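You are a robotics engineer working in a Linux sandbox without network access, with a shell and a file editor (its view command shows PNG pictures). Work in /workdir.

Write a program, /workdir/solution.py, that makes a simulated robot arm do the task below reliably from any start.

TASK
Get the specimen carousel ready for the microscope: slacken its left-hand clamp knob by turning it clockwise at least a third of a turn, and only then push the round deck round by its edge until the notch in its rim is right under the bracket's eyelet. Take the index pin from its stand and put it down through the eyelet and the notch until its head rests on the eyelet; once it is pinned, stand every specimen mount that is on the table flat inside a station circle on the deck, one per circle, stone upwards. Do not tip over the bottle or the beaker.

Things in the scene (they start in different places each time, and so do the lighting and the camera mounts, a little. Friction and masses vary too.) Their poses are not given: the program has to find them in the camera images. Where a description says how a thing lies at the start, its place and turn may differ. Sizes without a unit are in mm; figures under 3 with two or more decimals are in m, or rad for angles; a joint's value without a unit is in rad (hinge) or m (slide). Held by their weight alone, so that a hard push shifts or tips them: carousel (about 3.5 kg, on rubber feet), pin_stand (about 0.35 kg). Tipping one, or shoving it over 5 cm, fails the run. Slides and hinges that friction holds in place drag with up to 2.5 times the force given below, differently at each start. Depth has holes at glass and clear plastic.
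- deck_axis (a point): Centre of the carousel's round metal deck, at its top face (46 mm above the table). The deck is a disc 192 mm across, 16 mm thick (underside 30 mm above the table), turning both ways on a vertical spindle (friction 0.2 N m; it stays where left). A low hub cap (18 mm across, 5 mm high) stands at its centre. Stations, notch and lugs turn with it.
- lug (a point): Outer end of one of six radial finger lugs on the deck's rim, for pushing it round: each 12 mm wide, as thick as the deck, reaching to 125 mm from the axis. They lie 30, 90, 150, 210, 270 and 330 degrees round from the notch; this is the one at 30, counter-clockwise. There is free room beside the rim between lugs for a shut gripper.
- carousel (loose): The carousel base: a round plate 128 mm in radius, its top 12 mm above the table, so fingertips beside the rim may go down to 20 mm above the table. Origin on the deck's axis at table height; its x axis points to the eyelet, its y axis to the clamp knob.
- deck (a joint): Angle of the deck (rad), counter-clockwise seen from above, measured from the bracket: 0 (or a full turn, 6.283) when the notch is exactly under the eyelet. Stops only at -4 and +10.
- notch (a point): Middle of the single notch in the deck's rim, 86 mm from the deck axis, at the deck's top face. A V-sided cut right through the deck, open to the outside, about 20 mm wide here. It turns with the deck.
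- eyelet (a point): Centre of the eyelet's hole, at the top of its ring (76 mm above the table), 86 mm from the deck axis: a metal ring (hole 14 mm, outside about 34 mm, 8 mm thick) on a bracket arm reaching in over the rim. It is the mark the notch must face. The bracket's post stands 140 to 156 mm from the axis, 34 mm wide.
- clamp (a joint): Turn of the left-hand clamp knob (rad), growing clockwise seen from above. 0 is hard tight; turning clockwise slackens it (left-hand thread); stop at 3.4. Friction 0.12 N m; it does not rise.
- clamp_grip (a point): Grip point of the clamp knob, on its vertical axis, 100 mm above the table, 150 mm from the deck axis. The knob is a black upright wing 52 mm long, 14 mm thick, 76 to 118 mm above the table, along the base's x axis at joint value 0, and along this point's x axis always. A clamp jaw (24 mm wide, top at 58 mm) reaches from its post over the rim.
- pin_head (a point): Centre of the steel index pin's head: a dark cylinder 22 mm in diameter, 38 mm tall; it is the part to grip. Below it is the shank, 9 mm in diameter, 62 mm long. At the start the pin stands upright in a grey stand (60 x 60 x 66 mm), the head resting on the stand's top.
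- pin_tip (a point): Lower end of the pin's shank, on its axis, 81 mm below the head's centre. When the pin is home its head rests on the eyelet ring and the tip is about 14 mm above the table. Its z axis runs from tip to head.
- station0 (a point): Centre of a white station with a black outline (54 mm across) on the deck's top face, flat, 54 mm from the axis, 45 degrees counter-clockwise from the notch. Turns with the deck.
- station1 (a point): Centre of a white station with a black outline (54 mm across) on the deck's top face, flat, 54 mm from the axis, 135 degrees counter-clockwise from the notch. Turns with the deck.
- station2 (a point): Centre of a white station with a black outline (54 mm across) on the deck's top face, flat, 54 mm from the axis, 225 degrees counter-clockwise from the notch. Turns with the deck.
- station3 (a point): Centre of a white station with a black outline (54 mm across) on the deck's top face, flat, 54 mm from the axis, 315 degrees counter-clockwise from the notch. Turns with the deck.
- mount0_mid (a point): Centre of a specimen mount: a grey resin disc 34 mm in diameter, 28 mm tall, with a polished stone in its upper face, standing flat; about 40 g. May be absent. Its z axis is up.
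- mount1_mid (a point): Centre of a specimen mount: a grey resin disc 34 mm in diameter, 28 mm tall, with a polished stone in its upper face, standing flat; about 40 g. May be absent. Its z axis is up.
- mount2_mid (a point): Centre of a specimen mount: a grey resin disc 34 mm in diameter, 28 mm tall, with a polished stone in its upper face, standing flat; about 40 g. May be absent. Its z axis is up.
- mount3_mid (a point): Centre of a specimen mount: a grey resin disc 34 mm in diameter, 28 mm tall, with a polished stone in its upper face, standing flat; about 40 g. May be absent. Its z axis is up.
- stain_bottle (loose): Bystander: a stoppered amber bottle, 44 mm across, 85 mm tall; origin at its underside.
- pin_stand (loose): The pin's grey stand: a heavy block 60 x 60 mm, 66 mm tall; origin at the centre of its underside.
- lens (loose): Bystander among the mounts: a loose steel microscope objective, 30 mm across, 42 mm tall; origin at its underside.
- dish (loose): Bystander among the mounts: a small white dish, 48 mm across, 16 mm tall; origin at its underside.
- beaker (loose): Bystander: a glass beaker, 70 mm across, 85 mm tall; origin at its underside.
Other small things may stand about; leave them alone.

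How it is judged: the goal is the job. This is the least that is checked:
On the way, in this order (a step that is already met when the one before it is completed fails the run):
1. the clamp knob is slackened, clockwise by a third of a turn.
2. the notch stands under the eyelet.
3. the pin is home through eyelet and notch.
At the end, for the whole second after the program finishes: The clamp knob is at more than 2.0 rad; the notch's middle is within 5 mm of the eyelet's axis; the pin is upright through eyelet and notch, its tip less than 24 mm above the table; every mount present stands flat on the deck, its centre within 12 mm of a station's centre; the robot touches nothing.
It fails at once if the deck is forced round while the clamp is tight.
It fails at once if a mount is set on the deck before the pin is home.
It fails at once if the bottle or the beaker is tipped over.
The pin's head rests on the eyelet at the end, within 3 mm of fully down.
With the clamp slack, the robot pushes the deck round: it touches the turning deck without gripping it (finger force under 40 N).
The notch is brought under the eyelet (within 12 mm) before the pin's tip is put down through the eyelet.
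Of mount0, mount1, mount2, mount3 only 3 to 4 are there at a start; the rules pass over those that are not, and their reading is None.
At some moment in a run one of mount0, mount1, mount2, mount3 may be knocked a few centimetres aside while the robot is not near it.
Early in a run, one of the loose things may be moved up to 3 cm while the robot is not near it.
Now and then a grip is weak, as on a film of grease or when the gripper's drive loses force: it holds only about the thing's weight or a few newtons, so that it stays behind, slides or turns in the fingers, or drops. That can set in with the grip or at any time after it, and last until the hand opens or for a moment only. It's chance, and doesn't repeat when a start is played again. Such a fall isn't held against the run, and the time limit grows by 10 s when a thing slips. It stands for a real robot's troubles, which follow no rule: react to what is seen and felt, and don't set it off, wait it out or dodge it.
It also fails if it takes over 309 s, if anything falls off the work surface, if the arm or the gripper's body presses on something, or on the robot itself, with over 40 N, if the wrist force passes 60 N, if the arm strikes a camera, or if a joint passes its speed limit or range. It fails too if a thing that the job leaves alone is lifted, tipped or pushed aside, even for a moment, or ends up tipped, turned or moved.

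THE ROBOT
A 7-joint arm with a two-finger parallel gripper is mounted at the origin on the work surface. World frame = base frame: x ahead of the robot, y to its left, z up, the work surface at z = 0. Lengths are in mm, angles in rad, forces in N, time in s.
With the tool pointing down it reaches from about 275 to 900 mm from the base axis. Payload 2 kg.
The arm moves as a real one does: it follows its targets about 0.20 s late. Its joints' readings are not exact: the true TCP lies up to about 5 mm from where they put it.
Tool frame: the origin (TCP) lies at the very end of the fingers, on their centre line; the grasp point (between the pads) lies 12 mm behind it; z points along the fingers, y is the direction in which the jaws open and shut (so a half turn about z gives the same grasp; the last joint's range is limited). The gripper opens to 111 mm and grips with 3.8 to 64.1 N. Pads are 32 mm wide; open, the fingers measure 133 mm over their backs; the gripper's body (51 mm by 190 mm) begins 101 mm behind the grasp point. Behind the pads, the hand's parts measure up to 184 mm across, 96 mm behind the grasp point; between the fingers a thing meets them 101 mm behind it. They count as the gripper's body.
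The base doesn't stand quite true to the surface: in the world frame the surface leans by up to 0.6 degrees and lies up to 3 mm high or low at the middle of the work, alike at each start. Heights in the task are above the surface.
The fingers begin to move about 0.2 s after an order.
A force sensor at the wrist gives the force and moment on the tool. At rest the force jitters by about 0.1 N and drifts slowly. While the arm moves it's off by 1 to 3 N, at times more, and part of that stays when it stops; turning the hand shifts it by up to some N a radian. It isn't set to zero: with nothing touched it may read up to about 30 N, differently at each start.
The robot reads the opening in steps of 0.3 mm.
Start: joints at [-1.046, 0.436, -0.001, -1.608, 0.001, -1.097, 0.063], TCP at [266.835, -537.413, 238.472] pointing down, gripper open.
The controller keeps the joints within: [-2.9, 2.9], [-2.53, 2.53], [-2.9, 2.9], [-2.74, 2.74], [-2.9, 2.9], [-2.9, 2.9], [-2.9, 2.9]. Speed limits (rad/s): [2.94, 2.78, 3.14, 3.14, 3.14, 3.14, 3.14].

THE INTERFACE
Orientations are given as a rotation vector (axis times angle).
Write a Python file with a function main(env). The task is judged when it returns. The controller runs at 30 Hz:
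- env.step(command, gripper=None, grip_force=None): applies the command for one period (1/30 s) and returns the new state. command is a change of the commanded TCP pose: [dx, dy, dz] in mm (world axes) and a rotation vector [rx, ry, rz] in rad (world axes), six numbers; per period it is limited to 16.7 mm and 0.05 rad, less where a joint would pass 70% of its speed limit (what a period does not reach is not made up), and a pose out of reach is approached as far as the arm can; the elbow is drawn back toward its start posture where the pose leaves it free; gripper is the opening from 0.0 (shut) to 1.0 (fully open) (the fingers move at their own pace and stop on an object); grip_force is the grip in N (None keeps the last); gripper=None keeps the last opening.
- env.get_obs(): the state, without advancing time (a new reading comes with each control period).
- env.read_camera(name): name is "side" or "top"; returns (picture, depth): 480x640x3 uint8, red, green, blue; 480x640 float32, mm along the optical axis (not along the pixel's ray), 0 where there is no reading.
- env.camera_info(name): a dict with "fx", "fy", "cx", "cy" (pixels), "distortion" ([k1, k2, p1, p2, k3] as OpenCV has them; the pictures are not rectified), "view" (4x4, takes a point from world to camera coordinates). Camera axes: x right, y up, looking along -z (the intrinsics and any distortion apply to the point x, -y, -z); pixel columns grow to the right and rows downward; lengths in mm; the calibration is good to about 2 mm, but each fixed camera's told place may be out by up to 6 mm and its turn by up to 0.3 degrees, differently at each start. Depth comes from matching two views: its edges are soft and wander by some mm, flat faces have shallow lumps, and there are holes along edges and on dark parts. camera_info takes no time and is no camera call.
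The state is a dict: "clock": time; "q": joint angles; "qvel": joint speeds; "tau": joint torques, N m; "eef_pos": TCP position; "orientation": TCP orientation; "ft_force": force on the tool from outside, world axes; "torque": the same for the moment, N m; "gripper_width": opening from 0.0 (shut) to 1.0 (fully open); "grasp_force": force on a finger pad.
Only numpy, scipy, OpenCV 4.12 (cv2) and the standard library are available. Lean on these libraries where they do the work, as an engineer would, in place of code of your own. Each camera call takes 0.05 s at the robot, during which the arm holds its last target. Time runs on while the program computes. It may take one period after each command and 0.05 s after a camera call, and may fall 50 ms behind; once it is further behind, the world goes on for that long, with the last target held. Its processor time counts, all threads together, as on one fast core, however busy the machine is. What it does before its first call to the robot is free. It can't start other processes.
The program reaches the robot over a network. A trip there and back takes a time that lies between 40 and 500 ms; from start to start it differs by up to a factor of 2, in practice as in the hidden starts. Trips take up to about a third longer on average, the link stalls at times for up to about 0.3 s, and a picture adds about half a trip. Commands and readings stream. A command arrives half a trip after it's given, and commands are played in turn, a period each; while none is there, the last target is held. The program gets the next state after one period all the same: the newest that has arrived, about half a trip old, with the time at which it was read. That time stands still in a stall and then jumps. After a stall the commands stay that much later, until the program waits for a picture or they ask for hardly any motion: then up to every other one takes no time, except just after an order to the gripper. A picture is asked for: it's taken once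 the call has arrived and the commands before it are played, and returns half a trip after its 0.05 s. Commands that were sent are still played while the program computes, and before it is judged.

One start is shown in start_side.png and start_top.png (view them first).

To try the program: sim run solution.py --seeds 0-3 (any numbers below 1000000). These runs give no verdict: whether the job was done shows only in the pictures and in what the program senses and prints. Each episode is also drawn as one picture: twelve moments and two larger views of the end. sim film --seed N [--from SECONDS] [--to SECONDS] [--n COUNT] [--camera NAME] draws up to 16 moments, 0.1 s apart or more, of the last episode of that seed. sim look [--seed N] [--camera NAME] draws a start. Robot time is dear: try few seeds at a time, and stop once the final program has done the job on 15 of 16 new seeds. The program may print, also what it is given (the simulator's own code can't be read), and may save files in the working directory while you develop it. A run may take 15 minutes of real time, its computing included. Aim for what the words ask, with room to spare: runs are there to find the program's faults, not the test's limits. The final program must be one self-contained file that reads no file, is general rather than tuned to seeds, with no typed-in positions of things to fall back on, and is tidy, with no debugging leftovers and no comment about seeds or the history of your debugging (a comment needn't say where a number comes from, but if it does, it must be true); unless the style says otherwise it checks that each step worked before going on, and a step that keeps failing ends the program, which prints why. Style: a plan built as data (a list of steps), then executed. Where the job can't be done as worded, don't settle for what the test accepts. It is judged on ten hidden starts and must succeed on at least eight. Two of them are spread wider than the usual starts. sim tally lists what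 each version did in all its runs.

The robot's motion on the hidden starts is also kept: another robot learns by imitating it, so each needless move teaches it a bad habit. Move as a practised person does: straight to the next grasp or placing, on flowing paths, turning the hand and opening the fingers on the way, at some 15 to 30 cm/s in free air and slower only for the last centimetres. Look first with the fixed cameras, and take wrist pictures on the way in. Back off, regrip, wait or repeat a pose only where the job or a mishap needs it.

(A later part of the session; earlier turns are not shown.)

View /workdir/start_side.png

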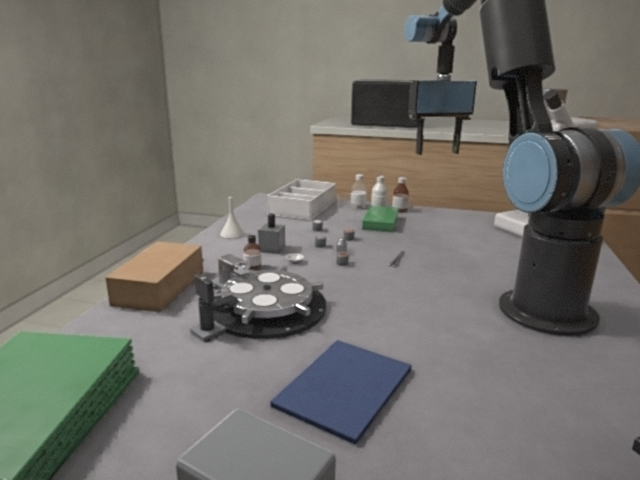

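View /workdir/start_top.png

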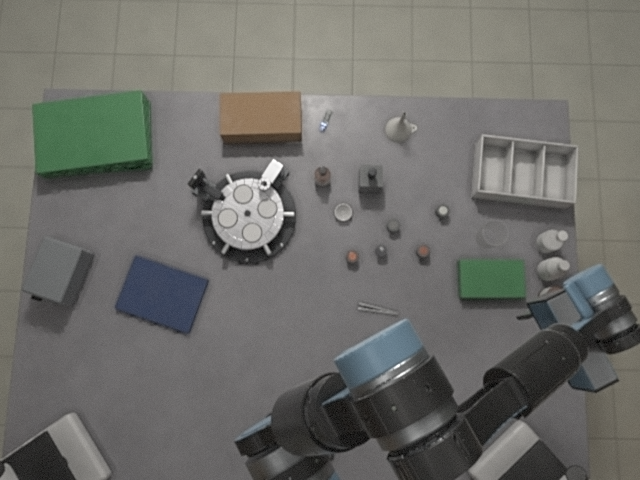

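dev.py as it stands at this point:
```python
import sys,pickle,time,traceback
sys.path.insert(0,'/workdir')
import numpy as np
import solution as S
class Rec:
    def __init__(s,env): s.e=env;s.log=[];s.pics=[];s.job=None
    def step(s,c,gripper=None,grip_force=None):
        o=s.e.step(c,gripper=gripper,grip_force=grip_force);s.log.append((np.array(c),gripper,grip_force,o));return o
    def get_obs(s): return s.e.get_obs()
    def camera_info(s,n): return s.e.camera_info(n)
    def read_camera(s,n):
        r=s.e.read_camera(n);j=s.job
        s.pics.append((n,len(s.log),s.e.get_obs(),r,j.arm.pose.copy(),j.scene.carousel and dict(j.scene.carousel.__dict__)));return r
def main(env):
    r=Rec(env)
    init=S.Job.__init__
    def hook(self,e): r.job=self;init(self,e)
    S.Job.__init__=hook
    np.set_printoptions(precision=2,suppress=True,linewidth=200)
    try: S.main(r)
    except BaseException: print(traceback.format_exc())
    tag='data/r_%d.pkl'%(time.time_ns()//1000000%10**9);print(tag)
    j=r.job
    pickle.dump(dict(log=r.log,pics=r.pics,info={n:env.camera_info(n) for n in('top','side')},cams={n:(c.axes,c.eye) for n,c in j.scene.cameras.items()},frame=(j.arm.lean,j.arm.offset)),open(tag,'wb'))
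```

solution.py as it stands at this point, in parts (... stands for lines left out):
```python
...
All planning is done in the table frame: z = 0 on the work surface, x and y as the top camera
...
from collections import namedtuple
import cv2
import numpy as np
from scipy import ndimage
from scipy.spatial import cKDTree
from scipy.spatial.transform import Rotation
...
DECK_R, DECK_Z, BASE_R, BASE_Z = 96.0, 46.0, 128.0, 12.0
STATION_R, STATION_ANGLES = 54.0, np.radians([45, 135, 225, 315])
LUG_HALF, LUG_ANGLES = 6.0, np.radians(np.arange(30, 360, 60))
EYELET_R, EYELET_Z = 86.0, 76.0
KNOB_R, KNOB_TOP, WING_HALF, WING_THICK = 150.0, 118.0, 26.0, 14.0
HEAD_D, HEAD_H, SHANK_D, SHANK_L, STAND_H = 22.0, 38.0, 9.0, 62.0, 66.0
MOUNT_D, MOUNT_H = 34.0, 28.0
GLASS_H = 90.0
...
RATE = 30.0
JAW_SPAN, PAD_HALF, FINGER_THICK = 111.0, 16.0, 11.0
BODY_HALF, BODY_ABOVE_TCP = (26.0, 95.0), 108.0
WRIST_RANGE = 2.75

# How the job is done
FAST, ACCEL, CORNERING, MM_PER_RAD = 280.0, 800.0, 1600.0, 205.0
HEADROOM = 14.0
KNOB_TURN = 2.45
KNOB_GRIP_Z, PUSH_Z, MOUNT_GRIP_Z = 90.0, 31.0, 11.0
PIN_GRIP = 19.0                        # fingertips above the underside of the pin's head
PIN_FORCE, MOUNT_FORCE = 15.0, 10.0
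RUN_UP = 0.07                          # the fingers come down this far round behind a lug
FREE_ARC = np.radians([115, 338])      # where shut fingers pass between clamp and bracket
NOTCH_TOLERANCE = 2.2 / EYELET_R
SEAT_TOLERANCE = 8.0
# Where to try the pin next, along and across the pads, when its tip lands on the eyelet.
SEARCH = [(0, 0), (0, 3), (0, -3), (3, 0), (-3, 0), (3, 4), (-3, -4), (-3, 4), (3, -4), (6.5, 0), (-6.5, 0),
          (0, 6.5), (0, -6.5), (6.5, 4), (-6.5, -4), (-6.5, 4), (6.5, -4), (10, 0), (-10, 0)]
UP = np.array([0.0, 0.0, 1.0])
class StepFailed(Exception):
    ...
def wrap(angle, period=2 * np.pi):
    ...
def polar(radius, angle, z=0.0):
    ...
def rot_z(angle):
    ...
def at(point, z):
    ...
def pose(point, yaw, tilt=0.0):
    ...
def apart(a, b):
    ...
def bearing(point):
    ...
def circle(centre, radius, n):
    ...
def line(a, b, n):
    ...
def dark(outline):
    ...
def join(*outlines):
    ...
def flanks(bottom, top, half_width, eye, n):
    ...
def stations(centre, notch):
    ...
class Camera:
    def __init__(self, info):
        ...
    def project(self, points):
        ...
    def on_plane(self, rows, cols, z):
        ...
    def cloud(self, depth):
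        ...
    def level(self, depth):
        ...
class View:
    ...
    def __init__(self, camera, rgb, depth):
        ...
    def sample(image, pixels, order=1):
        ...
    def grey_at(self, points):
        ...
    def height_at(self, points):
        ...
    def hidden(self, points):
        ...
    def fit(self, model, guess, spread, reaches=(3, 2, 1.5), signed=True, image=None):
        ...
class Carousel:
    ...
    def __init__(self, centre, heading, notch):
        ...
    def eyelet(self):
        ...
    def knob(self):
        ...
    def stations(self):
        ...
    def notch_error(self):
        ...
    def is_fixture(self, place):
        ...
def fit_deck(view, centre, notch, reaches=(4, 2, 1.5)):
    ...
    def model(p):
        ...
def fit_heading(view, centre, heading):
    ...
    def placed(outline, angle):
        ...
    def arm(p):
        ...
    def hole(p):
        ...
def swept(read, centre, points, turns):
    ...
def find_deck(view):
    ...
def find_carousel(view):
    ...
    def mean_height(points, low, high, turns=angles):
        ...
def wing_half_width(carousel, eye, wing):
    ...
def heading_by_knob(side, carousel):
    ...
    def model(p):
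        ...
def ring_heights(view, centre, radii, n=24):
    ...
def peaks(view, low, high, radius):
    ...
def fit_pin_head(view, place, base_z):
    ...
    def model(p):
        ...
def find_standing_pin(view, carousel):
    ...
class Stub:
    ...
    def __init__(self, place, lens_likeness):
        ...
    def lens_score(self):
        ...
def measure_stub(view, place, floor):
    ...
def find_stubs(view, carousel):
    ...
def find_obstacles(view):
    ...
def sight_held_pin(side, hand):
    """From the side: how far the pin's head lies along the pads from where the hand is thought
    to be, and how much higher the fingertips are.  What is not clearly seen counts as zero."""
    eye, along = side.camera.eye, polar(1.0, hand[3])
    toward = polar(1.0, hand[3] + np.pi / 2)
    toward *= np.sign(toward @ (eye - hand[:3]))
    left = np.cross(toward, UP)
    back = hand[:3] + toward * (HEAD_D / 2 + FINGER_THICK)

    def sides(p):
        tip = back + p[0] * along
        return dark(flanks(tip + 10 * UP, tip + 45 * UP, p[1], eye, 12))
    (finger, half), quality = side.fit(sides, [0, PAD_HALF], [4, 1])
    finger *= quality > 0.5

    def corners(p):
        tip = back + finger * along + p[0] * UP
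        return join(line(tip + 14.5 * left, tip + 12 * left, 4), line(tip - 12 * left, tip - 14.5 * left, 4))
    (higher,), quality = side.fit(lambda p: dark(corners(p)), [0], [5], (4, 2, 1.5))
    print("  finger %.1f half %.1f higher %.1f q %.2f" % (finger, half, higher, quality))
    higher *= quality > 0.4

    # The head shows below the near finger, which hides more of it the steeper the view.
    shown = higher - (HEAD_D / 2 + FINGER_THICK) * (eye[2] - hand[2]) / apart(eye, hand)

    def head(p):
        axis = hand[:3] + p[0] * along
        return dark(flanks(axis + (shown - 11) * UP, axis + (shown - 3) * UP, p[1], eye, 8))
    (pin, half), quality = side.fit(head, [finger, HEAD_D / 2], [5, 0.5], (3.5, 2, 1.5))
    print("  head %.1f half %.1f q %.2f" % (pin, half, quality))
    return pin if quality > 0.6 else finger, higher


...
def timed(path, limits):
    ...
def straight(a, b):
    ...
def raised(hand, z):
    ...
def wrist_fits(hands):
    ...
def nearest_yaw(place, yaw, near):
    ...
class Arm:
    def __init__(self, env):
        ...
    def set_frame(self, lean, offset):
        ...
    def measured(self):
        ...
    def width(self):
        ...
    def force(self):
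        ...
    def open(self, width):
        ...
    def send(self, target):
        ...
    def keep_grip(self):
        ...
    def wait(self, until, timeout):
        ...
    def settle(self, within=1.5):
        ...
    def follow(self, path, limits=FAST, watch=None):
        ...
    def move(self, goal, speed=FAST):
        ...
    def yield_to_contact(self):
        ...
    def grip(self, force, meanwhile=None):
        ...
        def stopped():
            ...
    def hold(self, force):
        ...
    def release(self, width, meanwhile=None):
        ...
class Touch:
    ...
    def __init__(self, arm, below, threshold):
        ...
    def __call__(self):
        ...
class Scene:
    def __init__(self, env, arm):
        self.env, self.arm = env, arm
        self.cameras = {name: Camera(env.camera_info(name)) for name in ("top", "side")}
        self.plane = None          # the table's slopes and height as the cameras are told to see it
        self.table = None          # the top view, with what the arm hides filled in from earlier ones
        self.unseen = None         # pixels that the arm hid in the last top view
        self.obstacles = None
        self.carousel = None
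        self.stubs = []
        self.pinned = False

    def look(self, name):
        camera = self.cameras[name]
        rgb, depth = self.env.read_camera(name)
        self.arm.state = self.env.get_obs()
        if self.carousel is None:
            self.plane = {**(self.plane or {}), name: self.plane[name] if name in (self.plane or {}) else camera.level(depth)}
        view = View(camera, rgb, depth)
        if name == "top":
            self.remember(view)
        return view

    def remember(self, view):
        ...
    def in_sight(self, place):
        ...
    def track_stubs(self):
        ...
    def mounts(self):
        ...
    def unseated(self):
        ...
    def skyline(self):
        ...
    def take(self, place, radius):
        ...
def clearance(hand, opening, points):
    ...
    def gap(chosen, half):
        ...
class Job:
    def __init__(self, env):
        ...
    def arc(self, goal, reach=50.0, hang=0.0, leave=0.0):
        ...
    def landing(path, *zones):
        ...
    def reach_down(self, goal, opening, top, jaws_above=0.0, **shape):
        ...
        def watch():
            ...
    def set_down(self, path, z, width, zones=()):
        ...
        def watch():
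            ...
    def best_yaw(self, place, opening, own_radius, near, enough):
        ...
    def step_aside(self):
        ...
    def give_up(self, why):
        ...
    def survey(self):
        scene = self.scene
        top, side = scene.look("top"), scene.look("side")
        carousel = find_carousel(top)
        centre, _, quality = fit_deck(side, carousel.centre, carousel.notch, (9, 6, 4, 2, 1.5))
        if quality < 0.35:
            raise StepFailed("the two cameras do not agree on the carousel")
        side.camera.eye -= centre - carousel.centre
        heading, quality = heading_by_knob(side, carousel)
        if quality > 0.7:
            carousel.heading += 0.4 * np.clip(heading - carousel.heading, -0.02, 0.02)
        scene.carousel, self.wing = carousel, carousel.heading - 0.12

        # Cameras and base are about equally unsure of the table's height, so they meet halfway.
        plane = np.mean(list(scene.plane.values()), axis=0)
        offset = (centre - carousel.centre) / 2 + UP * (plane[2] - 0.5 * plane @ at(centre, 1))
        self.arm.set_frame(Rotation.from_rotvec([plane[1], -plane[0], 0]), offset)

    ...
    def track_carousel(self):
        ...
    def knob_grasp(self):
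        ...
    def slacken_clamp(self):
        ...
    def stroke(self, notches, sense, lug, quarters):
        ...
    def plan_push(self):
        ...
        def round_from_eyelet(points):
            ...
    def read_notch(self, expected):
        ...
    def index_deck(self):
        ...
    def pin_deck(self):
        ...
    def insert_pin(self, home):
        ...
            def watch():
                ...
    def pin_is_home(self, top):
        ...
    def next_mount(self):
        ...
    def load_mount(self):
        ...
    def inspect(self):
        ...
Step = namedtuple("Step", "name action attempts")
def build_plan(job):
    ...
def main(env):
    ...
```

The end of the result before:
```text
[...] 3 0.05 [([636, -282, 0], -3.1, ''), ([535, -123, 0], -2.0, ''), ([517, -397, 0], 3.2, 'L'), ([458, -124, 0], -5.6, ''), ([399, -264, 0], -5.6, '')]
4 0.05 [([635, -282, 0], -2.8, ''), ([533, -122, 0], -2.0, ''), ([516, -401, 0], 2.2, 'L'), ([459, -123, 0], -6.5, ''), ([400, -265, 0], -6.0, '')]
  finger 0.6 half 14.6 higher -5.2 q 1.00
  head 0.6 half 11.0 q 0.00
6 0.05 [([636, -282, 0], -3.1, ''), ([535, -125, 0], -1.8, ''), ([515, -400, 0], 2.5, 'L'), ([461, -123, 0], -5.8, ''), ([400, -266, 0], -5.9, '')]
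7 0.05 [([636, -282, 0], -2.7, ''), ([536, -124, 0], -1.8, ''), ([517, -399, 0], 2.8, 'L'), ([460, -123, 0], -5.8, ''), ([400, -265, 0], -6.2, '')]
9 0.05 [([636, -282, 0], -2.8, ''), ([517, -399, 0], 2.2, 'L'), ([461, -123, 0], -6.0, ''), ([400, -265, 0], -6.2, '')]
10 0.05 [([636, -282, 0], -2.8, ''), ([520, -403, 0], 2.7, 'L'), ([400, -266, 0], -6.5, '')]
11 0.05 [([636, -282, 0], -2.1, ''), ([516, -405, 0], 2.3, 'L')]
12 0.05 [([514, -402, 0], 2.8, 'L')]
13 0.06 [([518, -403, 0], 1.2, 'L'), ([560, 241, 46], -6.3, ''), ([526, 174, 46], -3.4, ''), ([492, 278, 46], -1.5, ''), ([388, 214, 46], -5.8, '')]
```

```bash
cd /workdir; python3 - <<'E'
s=open('solution.py').read()
s=s.replace('PIN_GRIP = 19.0','PIN_GRIP = 22.0')
s=s.replace('''    higher *= quality > 0.4
''','''    higher = (higher - np.clip(PAD_HALF - half, 0, 2)) * (quality > 0.4)    # blur shrinks dark shapes
''')
s=s.replace("flanks(axis + (shown - 11) * UP, axis + (shown - 3) * UP, p[1], eye, 8)","flanks(axis - PIN_GRIP * UP, axis + max(shown - 3, 3 - PIN_GRIP) * UP, p[1], eye, 8)")
s=s.replace("self.plane = None          # the table's slopes and height as the cameras are told to see it","self.planes = {}           # the table's slopes and height according to each camera")
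s=s.replace('''        if self.carousel is None:
            self.plane = {**(self.plane or {}), name: self.plane[name] if name in (self.plane or {}) else camera.level(depth)}
''','''        if name not in self.planes:
            self.planes[name] = camera.level(depth)
''').replace("scene.plane.values()","scene.planes.values()")
open('solution.py','w').write(s)
E
sim run dev.py --seeds 2-5
```

```text
seed 2: stopped at 51.16 s: the force at the wrist passed 60 N (51.16 s, 0.33 s of it while the program computed)
  peaks (forces smoothed over 0.04 s; joint_speed as a share of its limit): {'wrist_N': 60.87, 'joint_speed': 0.46}
  printed:
      0.6 s  survey the table: done
      calib [-4.9  -1.01] 0.03 2.4223098995420447
      9.9 s  slacken the clamp: done
      push 155.5628427193952 (1, np.float64(5.759586531581287), np.int64(-6))
      notch top -0.05 0.4732142857142857 [-0.05 -0.08  0.  ]
     16.0 s  push the notch under the eyelet: done
      finger 0.9 half 14.7 higher -1.9 q 0.88
      head -0.2 half 9.9 q 0.69
      pin stop (0, 0) True [ 0.2 -0.2  0.   0.   0. ] 14.99642863869667
     25.4 s  pin the deck: done
      stubs [([640.0, -37.0, 0.0], -0.3), ([608.0, -312.0, 0.0], -2.8), ([531.0, 7.0, 0.0], 2.1), ([474.0, -279.0, 0.0], -6.2), ([460.0, -216.0, 0.0], -6.1)]
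      set down True -0.7 10.00168964266777
     31.6 s  load the first mount: done
      stubs [([608.0, -314.0, 0.0], -2.8), ([535.0, 7.0, 0.0], 2.3), ([473.0, -281.0, 0.0], -6.1), ([460.0, -216.0, 0.0], -6.1), ([541.0, 240.0, 46.0], -5.0)]
      set down True -0.1 10.006095170974731
     39.4 s  load the second mount: done
      stubs [([608.0, -312.0, 0.0], -2.9), ([533.0, 6.0, 0.0], 2.3), ([474.0, -281.0, 0.0], -6.1), ([542.0, 232.0, 46.0], -3.0), ([610.0, 206.0, 46.0], -5.0)]
      set down True -0.3 10.005514472723007
     44.6 s  load the third mount: done
      stubs [([608.0, -313.0, 0.0], -2.7), ([529.0, 5.0, 0.0], 2.3), ([473.0, -279.0, 0.0], -6.2), ([610.0, 206.0, 46.0], -5.0), ([575.0, 138.0, 46.0], -5.0)]
    Traceback (most recent call last):
      File "/workdir/dev.py", line 20, in main
        try: S.main(r)
             ~~~~~~^^^
      File "/workdir/solution.py", line 1144, in main
        step.action()
        ~~~~~~~~~~~^^
      File "/workdir/solution.py", line 1107, in load_mount
        self.set_down(self.arc(pose(seat - 4 * UP, yaw), reach=42, hang=MOUNT_GRIP_Z), seat[2], MOUNT_D)
        ~~~~~~~~~~~~~^^^^^^^^^^^^^^^^^^^^^^^^^^^^^^^^^^^^^^^^^^^^^^^^^^^^^^^^^^^^^^^^^^^^^^^^^^^^^^^^^^^
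      File "/workdir/solution.py", line 827, in set_down
        if arm.follow(path, self.landing(path, *zones, (z + 16, 55.0), (z + 4, 18.0)), watch):
           ~~~~~~~~~~^^^^^^^^^^^^^^^^^^^^^^^^^^^^^^^^^^^^^^^^^^^^^^^^^^^^^^^^^^^^^^^^^^^^^^^^
      File "/workdir/solution.py", line 603, in follow
        self.send(target)
        ~~~~~~~~~^^^^^^^^
      File "/workdir/solution.py", line 574, in send
        self.state = self.env.step(command, **self.order)
                     ~~~~~~~~~~~~~^^^^^^^^^^^^^^^^^^^^^^^
      File "/workdir/dev.py", line 8, in step
        o=s.e.step(c,gripper=gripper,grip_force=grip_force);s.log.append((np.array(c),gripper,grip_force,o));return o
    Over: ended
    
    data/r_216365149.pkl
seed 3: ran (55.89 s, 0.62 s of it while the program computed)
  peaks (forces smoothed over 0.04 s; joint_speed as a share of its limit): {'wrist_N': 30.33, 'joint_speed': 0.35}
  printed:
      0.5 s  survey the table: done
      calib [2.75 3.38] 0.08 2.4280855589763606
      9.8 s  slacken the clamp: done
      push -80.22582427014413 (-1, np.float64(3.6651914291880923), np.int64(-3))
      notch top 0.42 0.14285714285714285 [-0.77  0.06  0.  ]
      notch side 0.23 0.75 [ 0.2  -0.02  0.  ]
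     15.2 s  push the notch under the eyelet: done
      finger 1.7 half 14.9 higher 0.0 q 1.00
      head -1.6 half 9.8 q 0.94
      pin stop (0, 0) True [ 0.9  0.2 62.9  0.   0. ] 15.12576243840158
      pin stop (0, 3) True [ 0.2 -0.4  1.6  0.   0. ] 14.948222719249316
     25.9 s  pin the deck: done
      stubs [([569.0, -153.0, 0.0], -7.0), ([521.0, -388.0, 0.0], -6.3), ([502.0, -69.0, 0.0], -2.5), ([471.0, -304.0, 0.0], -1.3), ([459.0, -370.0, 0.0], 3.5)]
      set down True 2.2 10.015785992145538
     31.8 s  load the first mount: done
      stubs [([540.0, -86.0, 0.0], -5.2), ([522.0, -388.0, 0.0], -6.3), ([471.0, -303.0, 0.0], -1.5), ([462.0, -368.0, 0.0], 3.2), ([624.0, 220.0, 46.0], -5.0)]
      set down True 2.1 10.031748265028
     37.8 s  load the second mount: done
      stubs [([522.0, -388.0, 0.0], -6.2), ([478.0, -304.0, 0.0], -1.4), ([459.0, -369.0, 0.0], 3.1), ([626.0, 222.0, 46.0], -4.1), ([548.0, 210.0, 46.0], -5.0)]
      set down True 2.8 10.026338696479797
     44.9 s  load the third mount: done
      stubs [([521.0, -388.0, 0.0], -6.3), ([461.0, -371.0, 0.0], 3.1), ([622.0, 220.0, 46.0], -3.3), ([546.0, 209.0, 46.0], -5.5), ([634.0, 145.0, 46.0], -5.0)]
      set down True 2.3 10.02092644572258
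     52.7 s  load the fourth mount: done
      stubs [([458.0, -371.0, 0.0], 3.1), ([631.0, 141.0, 46.0], -3.1), ([623.0, 221.0, 46.0], -2.8), ([558.0, 130.0, 46.0], -5.5), ([548.0, 210.0, 46.0], -5.7)]
      seats [np.float64(5.2), np.float64(1.3), np.float64(3.9), np.float64(0.3)]
      crown 106.357056
     54.4 s  withdraw and inspect: done
    data/r_216371465.pkl
seed 4: ran (53.53 s, 0.28 s of it while the program computed)
  peaks (forces smoothed over 0.04 s; joint_speed as a share of its limit): {'wrist_N': 31.04, 'joint_speed': 0.51}
  printed:
      0.5 s  survey the table: done
      calib [3.15 1.39] 0.04 2.4263811183383805
     10.5 s  slacken the clamp: done
      push 153.63692855965232 (1, np.float64(5.759586531581287), np.int64(-6))
      notch top -1.29 0.41964285714285715 [ 0.42 -0.11  0.  ]
     16.9 s  push the notch under the eyelet: done
      finger 0.8 half 14.6 higher -5.2 q 1.00
      head -1.3 half 9.8 q 0.94
      pin stop (0, 0) True [ 0.1 -0.2  0.5  0.   0. ] 15.00003308057785
     25.1 s  pin the deck: done
      stubs [([548.0, -200.0, 0.0], -6.4), ([468.0, -100.0, 0.0], 2.7), ([465.0, -199.0, 0.0], -3.1), ([467.0, -284.0, 0.0], -6.6)]
      grip 4.3 -> 30 at 29.3
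      grip 30.2 -> 10 at 29.5
      set down True 3.1 10.012523531913757
     31.5 s  load the first mount: done
      stubs [([469.0, -101.0, 0.0], 2.7), ([465.0, -199.0, 0.0], -3.2), ([466.0, -284.0, 0.0], -6.5), ([535.0, 190.0, 46.0], -5.0)]
      set down True 1.1 10.018678307533264
     38.6 s  load the second mount: done
      stubs [([465.0, -101.0, 0.0], 2.6), ([466.0, -284.0, 0.0], -6.5), ([528.0, 185.0, 46.0], -6.1), ([597.0, 145.0, 46.0], -5.0)]
      set down True 0.5 10.008647739887238
     43.4 s  load the third mount: done
      stubs [([469.0, -102.0, 0.0], 2.5), ([466.0, -284.0, 0.0], -6.5), ([597.0, 145.0, 46.0], -5.0), ([552.0, 83.0, 46.0], -5.0)]
      set down True 0.3 10.010832399129868
     50.4 s  load the fourth mount: done
      stubs [([467.0, -98.0, 0.0], 2.6), ([595.0, 145.0, 46.0], -3.1), ([553.0, 83.0, 46.0], -5.5), ([536.0, 183.0, 46.0], -5.4)]
      seats [np.float64(2.0), np.float64(0.5), np.float64(6.5)]
      crown 106.68994
     52.1 s  withdraw and inspect: done
    data/r_216369253.pkl
seed 5: ran (51.76 s, 0.42 s of it while the program computed)
  peaks (forces smoothed over 0.04 s; joint_speed as a share of its limit): {'wrist_N': 28.39, 'joint_speed': 0.49}
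  printed:
      0.6 s  survey the table: done
      calib [1.63 1.26] 0.06 2.429050544435094
     10.0 s  slacken the clamp: done
      push -70.49613747615729 (-1, np.float64(3.6651914291880923), np.int64(-3))
      notch top 0.21 0.35714285714285715 [-0.19 -0.06  0.  ]
      notch side 0.42 0.8303571428571429 [-0.1  0.1  0. ]
     15.8 s  push the notch under the eyelet: done
      finger 0.1 half 14.6 higher -4.3 q 0.88
      head 4.4 half 9.9 q 1.00
      pin stop (0, 0) True [ 0.3 -0.1 -0.3  0.   0. ] 15.02913236618042
     24.5 s  pin the deck: done
      stubs [([637.0, -7.0, 0.0], -2.4), ([544.0, -171.0, 0.0], -6.6), ([498.0, -58.0, 0.0], -6.1), ([474.0, -128.0, 0.0], -2.1), ([429.0, -204.0, 0.0], 4.0)]
      set down True 0.0 10.002841651439667
     29.9 s  load the first mount: done
      stubs [([545.0, -170.0, 0.0], -6.6), ([496.0, -51.0, 0.0], -6.0), ([474.0, -128.0, 0.0], -2.0), ([426.0, -205.0, 0.0], 3.9), ([490.0, 185.0, 46.0], -5.0)]
      set down True 0.5 10.012228041887283
     35.9 s  load the second mount: done
      stubs [([544.0, -171.0, 0.0], -6.6), ([474.0, -128.0, 0.0], -2.0), ([426.0, -203.0, 0.0], 3.8), ([490.0, 183.0, 46.0], -4.1), ([566.0, 178.0, 46.0], -5.0)]
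      set down True 0.4 10.001216679811478
     42.3 s  load the third mount: done
      stubs [([543.0, -171.0, 0.0], -6.5), ([427.0, -204.0, 0.0], 3.6), ([566.0, 178.0, 46.0], -5.8), ([490.0, 184.0, 46.0], -3.7), ([560.0, 102.0, 46.0], -5.0)]
      set down True 0.2 10.013776570558548
     48.4 s  load the fourth mount: done
      stubs [([426.0, -205.0, 0.0], 3.6), ([566.0, 179.0, 46.0], -5.9), ([559.0, 100.0, 46.0], -3.4), ([490.0, 184.0, 46.0], -3.5), ([486.0, 105.0, 46.0], -5.5)]
      seats [np.float64(1.0), np.float64(2.0), np.float64(0.7), np.float64(4.3)]
      crown 111.90521
     50.3 s  withdraw and inspect: done
    data/r_216364680.pkl
seed 2 drawn, picture: /workdir/pics/film_16_2.png
seed 3 drawn, picture: /workdir/pics/film_16_3.png
seed 4 drawn, picture: /workdir/pics/film_16_4.png
seed 5 drawn, picture: /workdir/pics/film_16_5.png
4 run
```

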